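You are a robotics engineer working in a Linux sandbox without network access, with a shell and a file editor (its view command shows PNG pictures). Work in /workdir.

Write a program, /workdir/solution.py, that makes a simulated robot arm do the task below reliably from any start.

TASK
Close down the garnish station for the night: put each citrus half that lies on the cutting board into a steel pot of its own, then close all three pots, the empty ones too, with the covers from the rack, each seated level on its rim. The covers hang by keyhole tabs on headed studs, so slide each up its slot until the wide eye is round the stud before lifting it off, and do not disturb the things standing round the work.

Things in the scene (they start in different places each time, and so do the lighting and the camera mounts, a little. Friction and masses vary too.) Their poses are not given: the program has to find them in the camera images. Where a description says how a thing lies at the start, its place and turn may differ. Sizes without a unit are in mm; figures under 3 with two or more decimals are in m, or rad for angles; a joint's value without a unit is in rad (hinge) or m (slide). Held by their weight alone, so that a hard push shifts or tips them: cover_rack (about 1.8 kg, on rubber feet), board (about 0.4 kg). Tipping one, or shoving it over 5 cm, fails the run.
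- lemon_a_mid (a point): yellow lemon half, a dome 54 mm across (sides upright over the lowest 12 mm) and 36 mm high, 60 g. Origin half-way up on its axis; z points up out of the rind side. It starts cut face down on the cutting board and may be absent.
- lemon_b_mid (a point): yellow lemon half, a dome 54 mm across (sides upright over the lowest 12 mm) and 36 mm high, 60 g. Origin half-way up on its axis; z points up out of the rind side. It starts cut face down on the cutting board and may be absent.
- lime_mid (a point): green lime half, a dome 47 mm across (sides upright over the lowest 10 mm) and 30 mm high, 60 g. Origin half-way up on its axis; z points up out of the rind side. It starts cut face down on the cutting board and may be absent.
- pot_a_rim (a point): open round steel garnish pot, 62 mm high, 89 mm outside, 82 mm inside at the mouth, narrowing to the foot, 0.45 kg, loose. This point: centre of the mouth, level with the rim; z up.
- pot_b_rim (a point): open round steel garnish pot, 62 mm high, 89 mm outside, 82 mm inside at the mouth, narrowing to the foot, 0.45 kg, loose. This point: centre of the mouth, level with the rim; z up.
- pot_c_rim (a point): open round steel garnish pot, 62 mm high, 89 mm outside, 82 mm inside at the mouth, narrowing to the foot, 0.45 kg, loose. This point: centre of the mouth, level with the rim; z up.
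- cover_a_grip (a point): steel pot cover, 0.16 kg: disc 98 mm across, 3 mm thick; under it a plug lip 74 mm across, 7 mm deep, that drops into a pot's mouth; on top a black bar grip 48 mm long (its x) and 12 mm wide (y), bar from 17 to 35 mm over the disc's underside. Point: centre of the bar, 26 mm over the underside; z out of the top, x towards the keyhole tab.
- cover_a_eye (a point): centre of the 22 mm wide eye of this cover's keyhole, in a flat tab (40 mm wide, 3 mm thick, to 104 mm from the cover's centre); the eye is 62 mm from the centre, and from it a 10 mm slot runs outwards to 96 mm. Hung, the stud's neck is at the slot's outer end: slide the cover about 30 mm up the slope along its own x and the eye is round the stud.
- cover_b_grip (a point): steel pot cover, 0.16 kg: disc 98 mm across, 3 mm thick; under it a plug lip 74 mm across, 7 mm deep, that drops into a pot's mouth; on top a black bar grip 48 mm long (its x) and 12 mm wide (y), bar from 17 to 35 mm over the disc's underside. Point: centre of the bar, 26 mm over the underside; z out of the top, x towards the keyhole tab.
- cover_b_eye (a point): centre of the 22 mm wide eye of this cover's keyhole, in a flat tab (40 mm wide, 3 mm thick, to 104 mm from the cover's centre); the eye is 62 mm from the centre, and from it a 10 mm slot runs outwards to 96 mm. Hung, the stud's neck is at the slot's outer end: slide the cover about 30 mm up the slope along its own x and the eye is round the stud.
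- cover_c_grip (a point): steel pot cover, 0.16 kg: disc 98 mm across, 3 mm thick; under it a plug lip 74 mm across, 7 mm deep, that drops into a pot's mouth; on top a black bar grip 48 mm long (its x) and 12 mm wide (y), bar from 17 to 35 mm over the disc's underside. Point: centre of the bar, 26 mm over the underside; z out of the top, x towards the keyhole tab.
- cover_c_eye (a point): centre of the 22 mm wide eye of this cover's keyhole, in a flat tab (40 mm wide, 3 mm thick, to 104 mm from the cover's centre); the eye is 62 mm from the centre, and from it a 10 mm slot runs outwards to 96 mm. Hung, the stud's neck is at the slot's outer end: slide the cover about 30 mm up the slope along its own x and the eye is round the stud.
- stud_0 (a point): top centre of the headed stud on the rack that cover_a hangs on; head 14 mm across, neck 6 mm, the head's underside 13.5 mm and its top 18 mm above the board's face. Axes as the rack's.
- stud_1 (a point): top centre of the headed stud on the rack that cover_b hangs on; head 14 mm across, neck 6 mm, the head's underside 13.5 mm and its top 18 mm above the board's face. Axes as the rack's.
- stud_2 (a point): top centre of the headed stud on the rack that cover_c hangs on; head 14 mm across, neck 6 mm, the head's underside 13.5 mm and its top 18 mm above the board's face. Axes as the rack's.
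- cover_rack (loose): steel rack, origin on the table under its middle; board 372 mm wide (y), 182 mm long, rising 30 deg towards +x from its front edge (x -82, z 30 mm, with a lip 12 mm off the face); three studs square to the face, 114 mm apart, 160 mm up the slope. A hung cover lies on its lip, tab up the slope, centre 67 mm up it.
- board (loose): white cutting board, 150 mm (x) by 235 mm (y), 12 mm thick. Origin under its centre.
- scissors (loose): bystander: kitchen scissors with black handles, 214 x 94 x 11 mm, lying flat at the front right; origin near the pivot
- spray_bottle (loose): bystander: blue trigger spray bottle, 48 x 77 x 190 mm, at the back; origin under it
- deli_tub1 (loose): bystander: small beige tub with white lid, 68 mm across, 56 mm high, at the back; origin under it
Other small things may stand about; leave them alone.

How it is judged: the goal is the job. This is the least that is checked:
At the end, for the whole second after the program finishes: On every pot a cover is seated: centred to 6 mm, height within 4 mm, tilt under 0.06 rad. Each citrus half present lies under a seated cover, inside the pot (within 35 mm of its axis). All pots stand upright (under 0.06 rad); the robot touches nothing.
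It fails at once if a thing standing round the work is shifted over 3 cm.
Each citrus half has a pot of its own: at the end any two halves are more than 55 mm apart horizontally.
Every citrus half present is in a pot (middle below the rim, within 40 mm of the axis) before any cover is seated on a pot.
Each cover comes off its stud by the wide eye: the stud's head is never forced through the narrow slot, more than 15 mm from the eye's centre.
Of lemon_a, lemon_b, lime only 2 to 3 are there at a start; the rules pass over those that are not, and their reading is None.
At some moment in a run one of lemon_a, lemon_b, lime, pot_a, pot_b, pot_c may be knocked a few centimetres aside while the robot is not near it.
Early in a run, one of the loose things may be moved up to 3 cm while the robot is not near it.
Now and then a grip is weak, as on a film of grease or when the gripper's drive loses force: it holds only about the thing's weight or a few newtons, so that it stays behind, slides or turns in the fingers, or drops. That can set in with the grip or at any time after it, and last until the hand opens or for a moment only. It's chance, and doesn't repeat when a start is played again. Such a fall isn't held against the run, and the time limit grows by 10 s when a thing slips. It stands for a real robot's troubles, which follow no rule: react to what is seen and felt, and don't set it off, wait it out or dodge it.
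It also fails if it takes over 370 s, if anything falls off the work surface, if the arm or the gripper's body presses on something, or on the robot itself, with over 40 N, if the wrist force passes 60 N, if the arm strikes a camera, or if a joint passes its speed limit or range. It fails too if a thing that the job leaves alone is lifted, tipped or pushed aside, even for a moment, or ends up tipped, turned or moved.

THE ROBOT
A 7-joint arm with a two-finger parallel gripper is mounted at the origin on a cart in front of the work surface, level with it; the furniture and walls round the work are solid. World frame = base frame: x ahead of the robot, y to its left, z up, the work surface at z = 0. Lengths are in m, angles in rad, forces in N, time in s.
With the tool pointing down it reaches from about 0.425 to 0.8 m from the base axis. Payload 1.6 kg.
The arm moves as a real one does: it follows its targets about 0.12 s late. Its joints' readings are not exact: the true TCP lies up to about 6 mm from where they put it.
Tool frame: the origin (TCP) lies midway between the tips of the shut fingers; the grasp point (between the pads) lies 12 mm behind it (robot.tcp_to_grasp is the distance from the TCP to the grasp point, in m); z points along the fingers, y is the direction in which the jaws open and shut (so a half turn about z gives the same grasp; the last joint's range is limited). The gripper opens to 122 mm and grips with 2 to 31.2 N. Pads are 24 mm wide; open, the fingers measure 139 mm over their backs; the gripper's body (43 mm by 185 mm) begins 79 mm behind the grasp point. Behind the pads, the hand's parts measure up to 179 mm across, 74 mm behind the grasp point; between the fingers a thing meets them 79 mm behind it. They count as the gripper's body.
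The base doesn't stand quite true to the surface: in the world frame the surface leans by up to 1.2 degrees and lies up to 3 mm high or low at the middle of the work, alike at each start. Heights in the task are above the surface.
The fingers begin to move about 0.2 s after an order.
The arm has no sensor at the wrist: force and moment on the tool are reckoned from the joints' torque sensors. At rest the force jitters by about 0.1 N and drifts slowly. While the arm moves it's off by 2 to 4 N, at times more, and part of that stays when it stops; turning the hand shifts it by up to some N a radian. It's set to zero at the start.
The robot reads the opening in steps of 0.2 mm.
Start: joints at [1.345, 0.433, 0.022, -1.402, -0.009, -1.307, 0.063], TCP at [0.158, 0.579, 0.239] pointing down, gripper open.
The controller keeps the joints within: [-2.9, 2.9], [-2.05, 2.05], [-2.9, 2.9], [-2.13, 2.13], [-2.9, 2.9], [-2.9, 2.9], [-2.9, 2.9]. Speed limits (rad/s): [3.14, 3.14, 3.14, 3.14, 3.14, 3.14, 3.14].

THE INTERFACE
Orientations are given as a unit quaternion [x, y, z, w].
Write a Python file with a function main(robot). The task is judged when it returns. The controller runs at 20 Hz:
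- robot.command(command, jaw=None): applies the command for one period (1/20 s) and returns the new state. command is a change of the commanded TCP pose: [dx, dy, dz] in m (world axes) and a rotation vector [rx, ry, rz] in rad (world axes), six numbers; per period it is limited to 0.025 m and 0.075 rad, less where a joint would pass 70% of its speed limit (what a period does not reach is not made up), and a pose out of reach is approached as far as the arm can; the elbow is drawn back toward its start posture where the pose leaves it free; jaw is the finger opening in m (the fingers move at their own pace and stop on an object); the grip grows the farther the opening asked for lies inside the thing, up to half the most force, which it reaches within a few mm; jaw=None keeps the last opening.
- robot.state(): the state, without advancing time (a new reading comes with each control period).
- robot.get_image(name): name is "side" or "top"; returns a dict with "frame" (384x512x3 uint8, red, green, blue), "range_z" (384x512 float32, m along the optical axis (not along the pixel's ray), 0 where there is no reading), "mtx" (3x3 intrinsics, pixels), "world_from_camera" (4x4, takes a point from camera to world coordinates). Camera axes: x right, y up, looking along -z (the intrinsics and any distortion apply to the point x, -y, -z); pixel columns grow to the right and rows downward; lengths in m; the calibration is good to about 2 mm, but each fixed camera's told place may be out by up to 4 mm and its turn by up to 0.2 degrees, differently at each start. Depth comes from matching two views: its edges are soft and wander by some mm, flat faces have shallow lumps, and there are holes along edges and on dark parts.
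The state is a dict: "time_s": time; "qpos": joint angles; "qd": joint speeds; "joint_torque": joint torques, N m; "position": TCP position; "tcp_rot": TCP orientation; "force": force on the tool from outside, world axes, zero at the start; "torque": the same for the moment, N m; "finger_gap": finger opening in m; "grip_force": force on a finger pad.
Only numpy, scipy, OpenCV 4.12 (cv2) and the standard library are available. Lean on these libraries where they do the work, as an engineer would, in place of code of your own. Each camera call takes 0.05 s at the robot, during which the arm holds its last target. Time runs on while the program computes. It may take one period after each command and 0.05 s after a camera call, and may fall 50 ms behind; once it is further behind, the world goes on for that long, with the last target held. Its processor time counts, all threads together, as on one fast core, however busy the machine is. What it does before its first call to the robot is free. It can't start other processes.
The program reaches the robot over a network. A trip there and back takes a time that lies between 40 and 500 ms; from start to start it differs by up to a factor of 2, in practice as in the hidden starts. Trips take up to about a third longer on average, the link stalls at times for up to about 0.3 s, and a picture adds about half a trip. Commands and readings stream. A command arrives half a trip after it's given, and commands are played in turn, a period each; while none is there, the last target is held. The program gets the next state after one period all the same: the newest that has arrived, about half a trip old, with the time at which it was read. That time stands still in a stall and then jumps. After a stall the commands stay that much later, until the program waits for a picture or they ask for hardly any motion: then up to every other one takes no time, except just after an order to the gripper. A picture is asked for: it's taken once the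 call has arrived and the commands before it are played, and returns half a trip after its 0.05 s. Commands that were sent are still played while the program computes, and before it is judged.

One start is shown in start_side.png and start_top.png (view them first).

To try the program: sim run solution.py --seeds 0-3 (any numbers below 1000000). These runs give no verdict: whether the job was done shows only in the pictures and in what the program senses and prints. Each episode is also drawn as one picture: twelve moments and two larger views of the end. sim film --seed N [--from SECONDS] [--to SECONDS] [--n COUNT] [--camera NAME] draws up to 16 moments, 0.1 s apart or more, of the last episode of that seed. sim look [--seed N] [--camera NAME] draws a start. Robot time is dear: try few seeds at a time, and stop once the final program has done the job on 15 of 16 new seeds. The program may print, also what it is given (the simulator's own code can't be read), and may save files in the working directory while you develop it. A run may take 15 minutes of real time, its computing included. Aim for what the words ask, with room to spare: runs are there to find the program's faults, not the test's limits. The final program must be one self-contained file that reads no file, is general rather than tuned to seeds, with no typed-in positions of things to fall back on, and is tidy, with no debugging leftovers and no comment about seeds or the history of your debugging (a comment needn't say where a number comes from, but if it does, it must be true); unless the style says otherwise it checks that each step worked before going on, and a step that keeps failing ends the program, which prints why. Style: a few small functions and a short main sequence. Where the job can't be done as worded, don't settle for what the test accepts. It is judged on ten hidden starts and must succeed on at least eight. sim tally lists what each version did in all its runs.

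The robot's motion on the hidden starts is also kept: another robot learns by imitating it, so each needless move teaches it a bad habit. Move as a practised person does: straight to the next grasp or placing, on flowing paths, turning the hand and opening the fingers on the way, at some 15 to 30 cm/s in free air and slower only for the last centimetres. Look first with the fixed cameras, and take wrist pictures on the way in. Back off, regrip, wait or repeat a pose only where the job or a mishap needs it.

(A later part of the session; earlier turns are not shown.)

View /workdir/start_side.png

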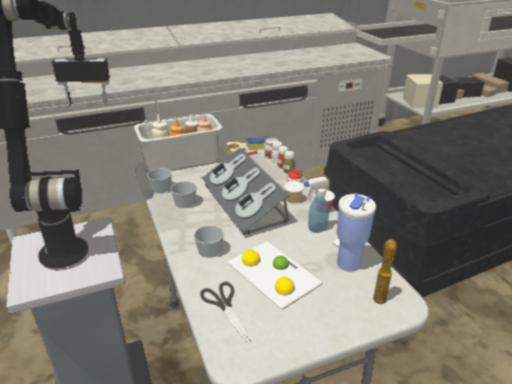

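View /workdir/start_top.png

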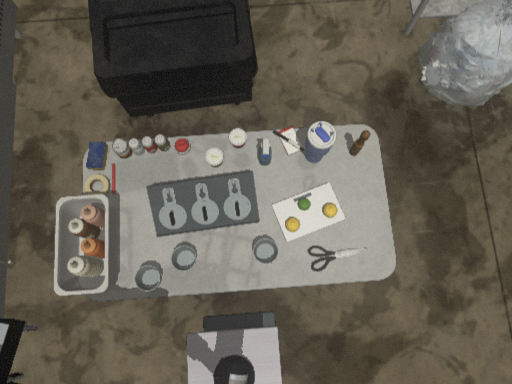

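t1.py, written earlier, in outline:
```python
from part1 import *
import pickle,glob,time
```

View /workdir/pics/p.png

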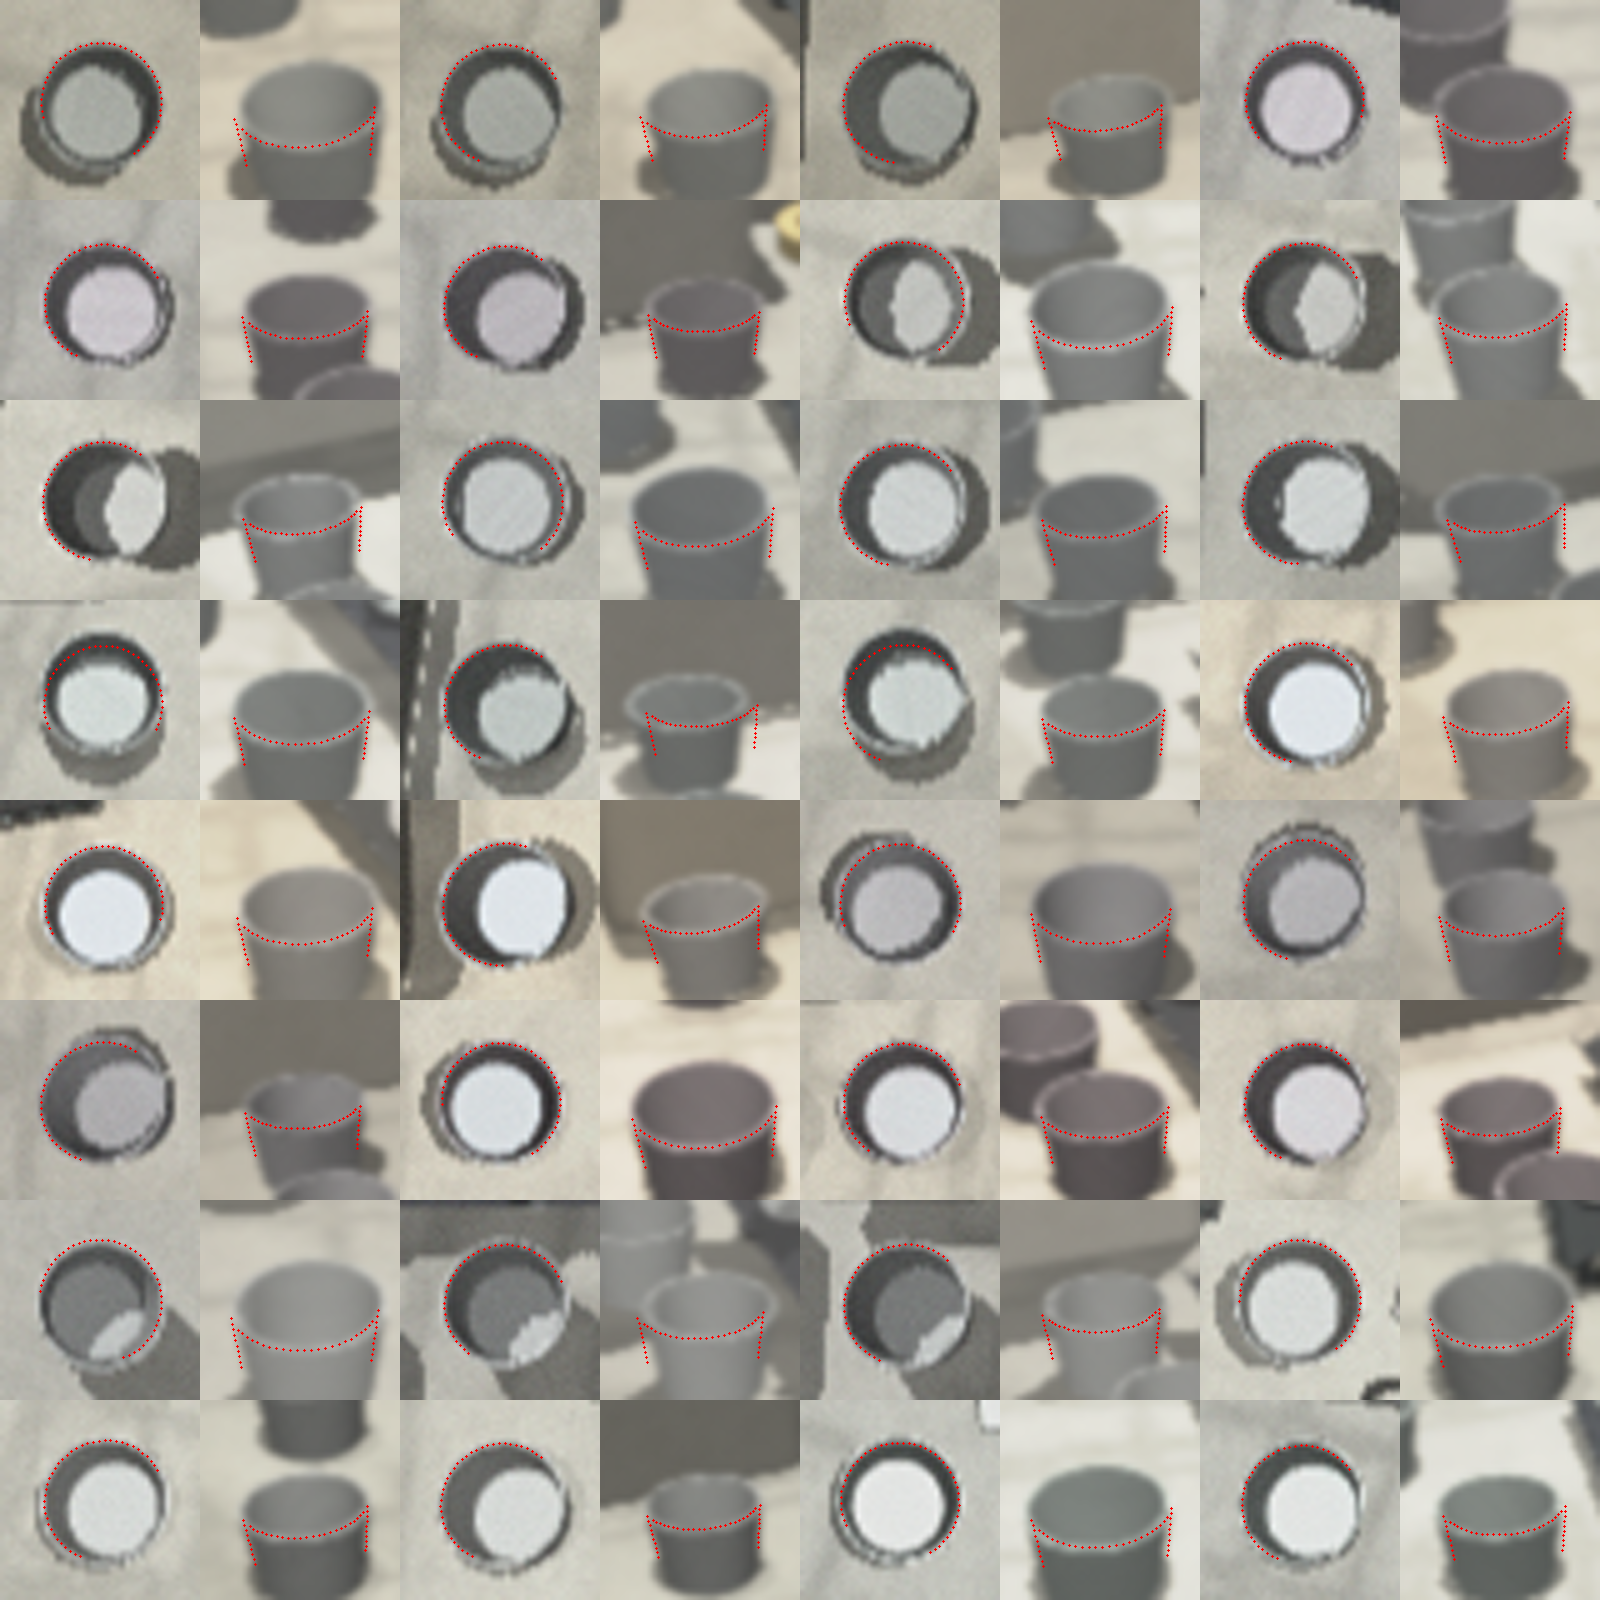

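```bash
cd /workdir; cat > part2.py <<'E'


# ---------------------------------------------------------------- the scene

FIXED = 1e-5                            # spread of a pose parameter that is not fitted
KNOCKS = moves(span(0.06, 0.003), span(0.06, 0.003))


class Pot(Thing):
    def __init__(self, frame):
        super().__init__(pot_shape, frame, [0.02, 0.02, 0.004, FIXED, FIXED, FIXED])
        self.filled = False
        self.cover = None

    def holds(self, point):
        x, y, z = local(self.frame, point)
        return np.hypot(x, y) < POT_MOUTH and z < 0


class Fruit(Thing):
    def __init__(self, kind, frame):
        super().__init__(citrus_shape(kind), frame, [0.02, 0.02, 0.005, FIXED, FIXED, FIXED],
                         "colour")
        self.kind = kind


class Cover(Thing):
    def __init__(self, frame, slot):
        super().__init__(cover_shape, frame, [0.01, 0.003, 0.001, FIXED, FIXED, 0.02])
        self.slot = slot                # the stud it hangs on, or None


class Scene:
    """Where everything is, kept up to date by `look`."""

    def __init__(self, robot, arm):
        self.robot, self.arm = robot, arm
        images = {name: robot.get_image(name) for name in ("top", "side")}
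        self.cameras = {name: Camera(image) for name, image in images.items()}
        self.first = self.views = [View(self.cameras[n], image) for n, image in images.items()]
        self.pots, self.covers, self.loose, self.rack = [], [], [], None
        self.find_table()
        self.track_fruit(self.first[:1])
        self.fruit_count = len(self.loose)
        if not 2 <= self.fruit_count <= 3:
            raise Failure(f"{self.fruit_count} citrus halves seen, not two or three")

    def height(self, points, view=None):
        """Height over the table; for points from a view's depth, over the table as it sees it."""
        plane = self.table if view is None else self.depth_tables[view.camera]
        return points[..., 2] - points[..., :2] @ plane[:2] - plane[2]

    def find_table(self):
        """The table's plane as each camera's depth has it, and what stands on it."""
        self.depth_tables = {}
        for view in self.first:
            sparse = np.zeros(view.depth.shape, bool)
            sparse[::4, ::4] = True
            points = view.points(sparse)
            points = points[in_reach(points) & (abs(points[:, 2]) < 0.03)]
            self.depth_tables[view.camera] = fit_plane(points, 0.003)
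        self.table = np.mean(list(self.depth_tables.values()), 0)
        top = self.first[0]
        self.clutter = self.standing(top, 0.03, 0.45)[::2]

    def standing(self, view, low, high):
        """A view's points between two heights, in front of the robot."""
        points = view.points(view.depth > 0)
        points = points[(points[:, 0] > REACH[0] - 0.05) & (abs(points[:, 1]) < REACH[1])]
        height = self.height(points, view)
        points[:, 2] += height - self.height(points)
        return points[(height > low) & (height < high)]

    def find_pots(self):
        """Rings at rim height in the depth, confirmed and placed by their outlines."""
        cell = 0.004
        points = np.vstack([self.standing(view, 0.03, 0.07) for view in self.first])
        bins = np.arange(0, REACH[1], cell), np.arange(-REACH[1], REACH[1], cell)
        taken = np.minimum(np.histogram2d(points[:, 0], points[:, 1], bins)[0], 1)
        radius = np.hypot(*np.mgrid[-16:17, -16:17]) * cell
        ring = (abs(radius - 0.04) < 0.006) - 1.5 * (radius < 0.028) - (abs(radius - 0.058) < 0.006)
        score = cv2.filter2D(taken, -1, ring)
        peaks = np.argwhere((score == ndimage.maximum_filter(score, 31)) & (score > 20))
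        offsets = moves(span(0.012, 0.003), span(0.012, 0.003), span(0.009, 0.003))
        for i, j in sorted(peaks, key=lambda peak: -score[tuple(peak)]):
            pot = Pot(on_plane(self.table, bins[0][i] + cell / 2, bins[1][j] + cell / 2, POT_HEIGHT))
            pot.search(self.first, offsets)
            pot.refine(self.first)
            if (in_reach(pot.frame[:3, 3]) and (pot.support(self.first) or 0) > 0.55
                    and all(apart(pot.frame, other.frame) > 0.08 for other in self.pots)):
                self.pots.append(pot)
            if len(self.pots) == 3:
                self.pots.sort(key=lambda p: p.frame[1, 3])
                return
        raise Failure(f"only {len(self.pots)} pots found")

    def find_rack(self):
        """The largest broad slope in the depth, placed by the outlines of its covers."""
        top = self.first[0]
        height = np.zeros(top.depth.shape)
        height[top.depth > 0] = self.height(top.points(top.depth > 0), top)
        raised = cv2.morphologyEx(np.uint8((height > 0.03) & (height < 0.135)), cv2.MORPH_CLOSE,
                                  np.ones((3, 3)))
        labels, count = ndimage.label(cv2.morphologyEx(raised, cv2.MORPH_OPEN, np.ones((21, 21))))
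        patches = [top.points(labels == i + 1) for i in range(count)]
        face = max(patches, key=lambda points: in_reach(points).sum(), default=None)
        if face is None:
            raise Failure("no rack found")
        plane = fit_plane(face[::4], 0.005)
        middle = face[abs(face[:, :2] @ plane[:2] + plane[2] - face[:, 2]) < 0.015].mean(0)
        frame = on_plane(self.table, *middle[:2], yaw=np.arctan2(plane[1], plane[0]))
        self.rack = Thing(rack_shape(range(3)), frame, [0.02, 0.02, 0.004, FIXED, FIXED, 0.05])
        self.rack.search([top], moves(span(0.028, 0.004), span(0.04, 0.004), rz=span(0.05, 0.025)))
        self.rack.refine(self.first)
        if (self.rack.support(self.first) or 0) < 0.45:
            raise Failure("the covers were not found on the rack")
        self.covers = [Cover(self.rack.frame @ on_rack(slot, HUNG_UP), slot) for slot in range(3)]

    def survey(self):
        """Place pots and rack in the first pictures, once the cameras have been corrected."""
        self.find_table()
        self.find_pots()
        self.level_table()
        self.find_rack()
        for thing in self.pots + self.loose:
            self.clutter = self.clutter[np.hypot(*local(thing.frame, self.clutter)[:, :2].T) > 0.065]

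    def level_table(self):
        """Take the table's height from the pots' rims, which two cameras place better than depth."""
        rims = np.array([pot.frame[:3, 3] for pot in self.pots])
        self.table[2] += np.median(self.height(rims)) - POT_HEIGHT

    def track(self, thing, views, height, offsets):
        """Follow a thing that stands on the table and may have been knocked aside."""
        def standing():
            return on_plane(self.table, *thing.frame[:2, 3], height, heading(thing.frame))

        thing.refine([], standing())
        support = thing.support(views)
        if support is not None and support < 0.5:
            moved = Thing(thing.shape, standing(), thing.sigma)
            moved.search(views, offsets)
            moved.refine(views)
            if (moved.support(views) or 0) > max(0.45, support + 0.2):
                thing.frame, thing.evidence = moved.frame, []
            else:
                return
        thing.refine(views, standing())

    def citrus_spots(self, view):
        """Kind and rough middle of each citrus-coloured patch over the table."""
        hsv = cv2.cvtColor(view.rgb, cv2.COLOR_RGB2HSV)
        for kind in (LEMON, LIME):
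            mask = cv2.inRange(hsv, (kind.hues[0], 120, 45), (kind.hues[1], 255, 255))
            count, labels, stats, _ = cv2.connectedComponentsWithStats(mask)
            for label in np.flatnonzero(stats[1:, cv2.CC_STAT_AREA] > 30) + 1:
                points = view.points(labels == label)
                if len(points) < 15:
                    continue
                spot = np.median(points, 0)
                ray = spot - view.camera.frame[:3, 3]
                spot += 0.3 * kind.radius * ray / np.linalg.norm(ray)
                spot[2] += self.height(spot, view) - self.height(spot)
                if in_reach(spot) and -0.01 < self.height(spot) < 0.13:
                    yield kind, spot

    def track_fruit(self, views):
        """Update the list of loose halves, and which pots hold one."""
        loose = []
        for fruit in self.loose:
            before = fruit.frame
            fruit.refine([])
            support = fruit.support(views)
            if support is None or support > 0.5:
                fruit.refine(views)
                loose.append(fruit)
        for view in views:
            for kind, spot in self.citrus_spots(view):
                pots = [pot for pot in self.pots if pot.holds(spot)]
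                if self.arm.holding and np.linalg.norm(spot - self.arm.hand[:3, 3]) < 0.045:
                    continue
                if pots:
                    pots[0].filled = True
                elif all(np.linalg.norm(spot - f.frame[:3, 3]) > 0.03 for f in loose):
                    fruit = Fruit(kind, on_plane(self.table, *spot[:2], self.height(spot)))
                    fruit.search(views, moves(span(0.012, 0.003), span(0.012, 0.003),
                                              span(0.009 * (len(views) - 1), 0.003)))
                    fruit.refine(views)
                    if ((fruit.support(views) or 0) > 0.3
                            and all(apart(fruit.frame, f.frame) > 0.03 for f in loose)):
                        loose.append(fruit)
        self.loose = loose

    def look(self, names=("top", "side")):
        """Take pictures where the arm stands, correct the cameras and update the scene."""
        shots = [(name, self.robot.get_image(name), self.arm.read()) for name in names]
        self.views = [View(self.cameras[name], image) for name, image, _ in shots]
        for view, (_, _, hand) in zip(self.views, shots):
            view.camera.calibrate(view, hand)
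        if not self.pots:
            self.survey()
        for pot in self.pots:
            if not pot.cover:
                self.track(pot, self.views, POT_HEIGHT, KNOCKS)
        self.level_table()
        hung = [cover for cover in self.covers if cover.slot is not None]
        if hung:
            self.rack.shape = rack_shape([cover.slot for cover in hung])
            self.track(self.rack, self.views, 0.0, moves(span(0.036, 0.004), span(0.036, 0.004)))
        self.track_fruit(self.views)

    def obstacles(self, but=None):
        """Points on the tops of all things except one."""
        parts = [self.clutter]
        parts += [place(f.frame, arc(f.kind.radius, f.kind.height / 2))
                  for f in self.loose if f is not but]
        parts += [place(pot.frame, arc(0.049, 0.003)) for pot in self.pots if pot is not but]
        parts += [place(c.frame, cover_shape(np.array([0, 0, 1.0]))[:, :3])
                  for c in self.covers if c is not but and c is not self.arm.holding]
        if self.rack:
            edge = np.linspace((0, -0.186, 0.012), (0, 0.186, 0.012), 40)
            parts.append(place(self.rack.frame @ pose(x=-0.082, z=0.030, ry=-SLOPE), edge))
        return np.vstack(parts)


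# ---------------------------------------------------------------- the arm

FAST, MEDIUM, SLOW = 0.28, 0.12, 0.05   # m/s
TURN_RATE = 1.1                         # rad/s
SMOOTHING = np.convolve(np.ones(5), np.ones(4)) / 20        # rounds corners, eases speed changes
FLIP = np.diag([1.0, -1.0, -1.0])       # the hand's frame is the tool's, with z towards the wrist


def coordinates(frame):
    return np.r_[frame[:3, 3], cv2.Rodrigues(frame[:3, :3])[0].ravel()]


class Arm:
    def __init__(self, robot):
        self.robot = robot
        self.target = self.read()
        self.jaw = self.state["finger_gap"]
        self.holding = None

    def read(self):
        """The hand's pose according to the newest readings."""
        self.state = self.robot.state()
        self.hand = pose(*self.state["position"])
        self.hand[:3, :3] = Rotation.from_quat(self.state["tcp_rot"]).as_matrix() @ FLIP
        return self.hand

    def step(self, frame):
        turn = cv2.Rodrigues(frame[:3, :3] @ self.target[:3, :3].T)[0].ravel()
        self.robot.command(np.r_[frame[:3, 3] - self.target[:3, 3], turn], self.jaw)
        self.target = frame
        self.read()

    def hold(self, seconds):
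        for _ in range(round(seconds / PERIOD)):
            self.step(self.target)

    def set_jaw(self, opening, seconds):
        self.jaw = opening
        self.hold(seconds)

    def move(self, legs, jaw=None, abort=lambda: False):
        """Flow through (pose, speed) legs. The jaw changes after the first. False if aborted."""
        knots = np.array([coordinates(self.target)] + [coordinates(frame) for frame, _ in legs])
        steps = np.diff(knots, axis=0)
        times = np.r_[0, np.cumsum(np.maximum(
            np.linalg.norm(steps[:, :3], axis=1) / [speed for _, speed in legs],
            np.linalg.norm(steps[:, 3:], axis=1) / TURN_RATE) + 1e-6)]
        margin = len(SMOOTHING) - 1
        clock = np.arange(1 - margin, np.ceil(times[-1] / PERIOD) + margin + 1) * PERIOD
        path = np.stack([np.convolve(np.interp(clock, times, k), SMOOTHING, "valid")
                         for k in knots.T], 1)
        for count, point in enumerate(path):
            if jaw is not None and (count * PERIOD >= times[1] or len(legs) == 1):
                self.jaw = jaw
            self.step(pose(*point))
            if abort():
                return False
        return True

    def force_guard(self, limit):
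        """A test for whether the force has changed by more than `limit` since now."""
        start = self.state["force"].copy()
        return lambda: np.linalg.norm(self.state["force"] - start) > limit

    def settle(self):
        """Hold until the readings show the arm at rest at its target, or blocked short of it."""
        for _ in range(20):
            if np.linalg.norm(self.hand[:3, 3] - self.target[:3, 3]) < 0.0015:
                return
            self.step(self.target)


# ---------------------------------------------------------------- planning

def room(points, frame, half_x, half_y, bottom):
    """Distance from a footprint round `frame` to the nearest point that reaches above `bottom`."""
    near = local(frame, points)
    near = near[near[:, 2] > bottom]
    return np.hypot(*np.maximum(abs(near[:, :2]) - (half_x, half_y), 0).T).min(initial=1.0)


def best_turn(scene, but, hands, parts):
    """Of the hand poses, the one that turns least while leaving room round each part."""
    points = scene.obstacles(but)
    points = points[np.linalg.norm(points[:, :2] - hands[0][:2, 3], axis=1) < 0.2]
    body = (np.eye(4), 0.0215, 0.0925, 0.06, 0.04)

    def cost(hand):
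        crowding = sum(max(0, 1 - room(points, hand @ offset, *footprint) / wanted)
                       for offset, *footprint, wanted in [body, *parts])
        preferred = np.clip(heading(scene.arm.target), -0.5, 0.5)
        return 6 * crowding + abs(heading(hand) - preferred)

    return min((hand for hand in hands if abs(heading(hand)) < 1.6), key=cost)


def turns(frame, offset=np.eye(4)):
    return [frame @ pose(rz=yaw) @ offset for yaw in span(np.pi, 0.1)]


def route(scene, start, goal, hang=0.0):
    """Legs of an arc to `goal` that clears everything, with a load `hang` below the fingertips."""
    points = scene.obstacles()
    ends = coordinates(start), coordinates(goal)

    def clear(first, last):
        line = np.linspace(*(ends[0][:2] + f * (ends[1] - ends[0])[:2] for f in (first, last)), 12)
        distance = np.linalg.norm(points[:, None, :2] - line, axis=2).min(1)
        return max(points[distance < 0.07, 2].max(initial=0.02) + hang,
                   points[distance < 0.125, 2].max(initial=0) - 0.085) + 0.025

    def at(fraction, height):
        point = ends[0] + fraction * (ends[1] - ends[0])
        point[2] = max(point[2], height)
        return pose(*point)

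    cruise = clear(0, 1) + 0.005
    return [(at(0, clear(0, 0.2) - 0.01), 0.18), (at(0.25, cruise), FAST), (at(0.75, cruise), FAST),
            (at(0.97, clear(0.8, 1) - 0.015), FAST), (goal, MEDIUM)]


def travel(scene, goal, jaw=None, hang=0.0, abort=lambda: False):
    return scene.arm.move(route(scene, scene.arm.target, goal, hang), jaw, abort)


def look(scene, names=("top", "side")):
    scene.arm.hold(0.1)
    scene.look(names)
    if len(names) == 2:
        scene.arm.target = scene.arm.read()


# ---------------------------------------------------------------- the citrus

def citrus_grasp(scene, fruit):
    opening = 2 * fruit.kind.radius + 0.026
    fingers = (np.eye(4), FINGER_WIDTH / 2, opening / 2 + FINGER_THICKNESS, 0.0, 0.015)
    tips = fruit.frame @ pose(z=fruit.kind.upright - fruit.kind.height / 2 - 0.004)
    return best_turn(scene, fruit, turns(tips), [fingers]), opening


def pick_citrus(scene, fruit):
    arm = scene.arm
    grasp, opening = citrus_grasp(scene, fruit)
    travel(scene, grasp @ pose(z=0.07), opening)
    look(scene, ("side",) if scene.pots else ("top", "side"))
    near = [f for f in scene.loose if f.kind is fruit.kind and apart(f.frame, fruit.frame) < 0.07]
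    if not near:
        return None
    fruit = min(near, key=lambda f: apart(f.frame, fruit.frame))
    grasp, opening = citrus_grasp(scene, fruit)
    arm.move([(grasp @ pose(z=0.05), MEDIUM), (grasp @ pose(z=0.012), MEDIUM), (grasp, SLOW)])
    arm.set_jaw(2 * fruit.kind.radius - 0.02, 0.45)
    scene.loose.remove(fruit)
    arm.holding = fruit
    return fruit


def drop_pose(scene, pot, kind):
    reach = np.hypot(kind.radius + 0.0015 + FINGER_THICKNESS, FINGER_WIDTH / 2)
    depth = (POT_MOUTH - reach) / (POT_MOUTH - POT_FLOOR) * (POT_HEIGHT - 0.003)
    return best_turn(scene, pot, turns(pot.frame), []), depth


def put_citrus(scene, fruit, pot):
    arm = scene.arm
    rim, depth = drop_pose(scene, pot, fruit.kind)
    travel(scene, rim @ pose(z=0.04), hang=0.008)
    look(scene)
    rim, depth = drop_pose(scene, pot, fruit.kind)
    arm.move([(rim @ pose(z=0.02), MEDIUM), (rim @ pose(z=-depth), SLOW * 1.5)])
    arm.set_jaw(arm.state["finger_gap"] + 0.004, 0.35)
    arm.holding, pot.filled = None, True


# ---------------------------------------------------------------- the covers

GRIP = pose(x=0.005, z=BAR_HEIGHT - 0.0125)     # the hand in a cover's frame, over its mass


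def pick_cover(scene, cover):
    arm = scene.arm
    cover.frame = scene.rack.frame @ on_rack(cover.slot, HUNG_UP)
    travel(scene, cover.frame @ GRIP @ pose(z=0.05), 0.036)
    look(scene)
    cover.frame = scene.rack.frame @ on_rack(cover.slot, HUNG_UP)
    grasp = cover.frame @ GRIP
    arm.move([(grasp @ pose(z=0.03), MEDIUM), (grasp @ pose(z=0.01), MEDIUM), (grasp, SLOW)])
    arm.set_jaw(0.0, 0.5)
    arm.holding = cover
    slot, cover.slot = cover.slot, None
    arm.move([(grasp @ pose(x=0.031, z=0.001), SLOW * 1.5)])
    look(scene, ("top",))
    return [(arm.target @ pose(z=0.015), SLOW), (arm.target @ pose(z=0.04), MEDIUM)]


def seat_pose(scene, pot, grip):
    tab = (np.linalg.inv(grip) @ pose(x=0.076), 0.028, 0.02, -0.03, 0.03)
    return best_turn(scene, pot, turns(pot.frame, grip), [tab])


def put_cover(scene, cover, pot, legs):
    arm = scene.arm
    hover = seat_pose(scene, pot, GRIP) @ pose(z=0.035)
    arm.move(legs + route(scene, legs[-1][0], hover, 0.02))
    look(scene)
    seat = seat_pose(scene, pot, GRIP)
    arm.move([(seat @ pose(z=0.015), MEDIUM), (seat @ pose(z=0.0015), SLOW * 0.7)])
    arm.settle()
    arm.set_jaw(0.036, 0.3)
    cover.frame = seat @ np.linalg.inv(GRIP)
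    arm.holding, pot.cover = None, cover


def main(robot):
    scene = Scene(robot, Arm(robot))
    for index in reversed(range(scene.fruit_count)):
        fruit = pick_citrus(scene, max(scene.loose, key=lambda f: f.frame[1, 3]))
        put_citrus(scene, fruit, scene.pots[index])
    for cover, pot in zip(scene.covers, scene.pots):
        put_cover(scene, cover, pot, pick_cover(scene, cover))
    scene.arm.move([(scene.arm.target @ pose(z=0.1), FAST)])
    look(scene)
E
cat > dev.py <<'E'
import sys, pickle, time, traceback, os, importlib.util
import numpy as np
np.set_printoptions(precision=1,suppress=True,linewidth=170)
spec=importlib.util.spec_from_file_location('sol','/workdir/solution.py'); sol=importlib.util.module_from_spec(spec); spec.loader.exec_module(sol)
class Rec:
    def __init__(s,r): s.r=r; s.log=[]; s.tcp_to_grasp=r.tcp_to_grasp; s.scene=None; s.key=None
    def command(s,c,jaw=None):
        st=s.r.command(c,jaw); s.log.append(('cmd',np.array(c),jaw,st,s.scene.arm.target if s.scene else None)); return st
    def state(s):
        st=s.r.state(); s.log.append(('state',st)); return st
    def get_image(s,n):
        im=s.r.get_image(n); s.log.append(('img',n,im,s.r.state()))
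        if s.key is None: s.key='%.5f'%im['world_from_camera'][0,3]
        return im
def main(robot):
    r=Rec(robot); old=sol.Scene.look
    def look(self,*a,**k):
        r.scene=self; t0=time.process_time(); old(self,*a,**k)
        r.log.append(('look',dict(pots=[p.frame for p in self.pots],rack=self.rack.frame,loose=[f.frame for f in self.loose],cams={n:c.frame for n,c in self.cameras.items()},covers=[c.frame for c in self.covers],target=self.arm.target)))
        print('t%.1f cpu%.2f'%(self.arm.state['time_s'],time.process_time()-t0),'pots',*[p.frame[:3,3]*1e3 for p in self.pots],'rack',self.rack.frame[:3,3]*1e3,'loose',*[f.frame[:3,3]*1e3 for f in self.loose])
    sol.Scene.look=look
    try: sol.main(r)
    except Exception: print(traceback.format_exc())
    finally:
        print('key',r.key); pickle.dump(r.log,open('/workdir/data/run_%s.pkl'%r.key,'wb'))
E
cat part1.py part2.py > solution.py
cat > t2.py <<'E'
from solution import *
from t1 import draw
import pickle,glob,time
class Fake:
    def __init__(s,f): s.s,ims=pickle.load(open(f,'rb')); s.ims=dict(ims[:2])
    def state(s): return s.s
    def get_image(s,n): return s.ims[n]
for f in sorted(glob.glob('data/cap*')):
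    r=Fake(f); t0=time.time(); sc=Scene(r,Arm(r)); t1=time.time()
    sp=[(k.radius,(sc.height(s)-0.012-k.height/2)*1e3) for v in sc.first for k,s in sc.citrus_spots(v)]
    try: sc.find_rack()
    except Failure as e: print(e)
    print('%.2f %.2f'%(t1-t0,time.time()-t1),len(sc.loose),np.array([s[1] for s in sp]),np.array([x.support(sc.first[:1]) for x in sc.loose])*100,sc.rack.frame[:3,3]*1e3,np.array([sc.rack.support([v]) for v in sc.first])*100)
E
OMP_NUM_THREADS=1 python3 t2.py
```

```text
0.62 5.80 2 [ -3.7  -4.5   0.6 -11.3  -5.2  -4.2  -5.6] [45.1 39.2] [643.  110.   -0.1] [90.  10.5]
0.21 0.90 2 [-3.1 -3.  -3.3 -1.2 -2.8 -0.2] [37.3 40.9] [638.4 -71.6  -4.9] [95.2 76.7]
0.17 1.41 3 [-1.2 -3.8 -6.5 -3.2 -3.8  0.9] [51.  43.1 47.7] [629.1  20.9   2.8] [77.1 71.2]
0.18 0.73 2 [ 1.1  1.3 -5.6 -3.4] [45.1 43.1] [609.4  38.2  -0.9] [87.6 36.7]
0.17 0.98 2 [-1.3 -4.8 -1.4  4.1] [43.1 45.5] [627.8  52.    0.8] [93.6 17.1]
0.17 0.72 2 [-5.3 -1.2 -4.6  1.4] [41.2 38.6] [641.5 108.4  -8.3] [84. 75.]
0.24 0.88 3 [-5.1 -0.2 -2.1 -3.3 -1.6 -4.1] [37.3 39.2 43.2] [654.3  61.2  -7.9] [96.2 70.7]
0.23 2.04 2 [-2.4 -2.3 -2.5 -0.1 -0.6] [33.3 40.9] [652.1  93.2   0.8] [87.9 74.5]
0.16 1.35 2 [-1.4  2.4  1.8  1.8] [64.7 47.7] [631.8  96.    0.3] [87.9 55.5]
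0.23 2.49 3 [-3.4 -1.8  2.6 -1.5 -3.5 -2.4] [39.2 41.2 40.9] [615.6  45.9  -6.7] [94.  76.2]
0.24 0.70 2 [-5.4 -5.3 -1.9 -2.5 -2.4 -3.5] [35.3 36.4] [624.  131.4  -3. ] [88.1 41.2]
0.12 0.59 2 [-4.  -0.9 -0.8 -1.  -1. ] [41.2 45.1] [645.4 -17.9   0. ] [95.7 74.5]
0.24 5.49 2 [-4.3 -1.8 -1.6  1.7] [45.1 50. ] [623.8 105.8   1. ] [79.5 66.2]
0.16 0.64 3 [-2.1 -2.6 -2.5 -4.5 -0.6 -0.6] [37.3 62.7 47.7] [648.9  94.1  -2.6] [89.  50.7]
0.12 0.73 2 [-0.5 -3.3 -4.5  0.6] [31.4 40.9] [621.4  91.   -4. ] [86.  77.9]
0.15 1.33 3 [-3.4 -4.1 -0.1 -4.  -5.3 -1.6] [43.1 37.3 34.1] [648.3 102.1  -2.4] [69.  56.7]
```

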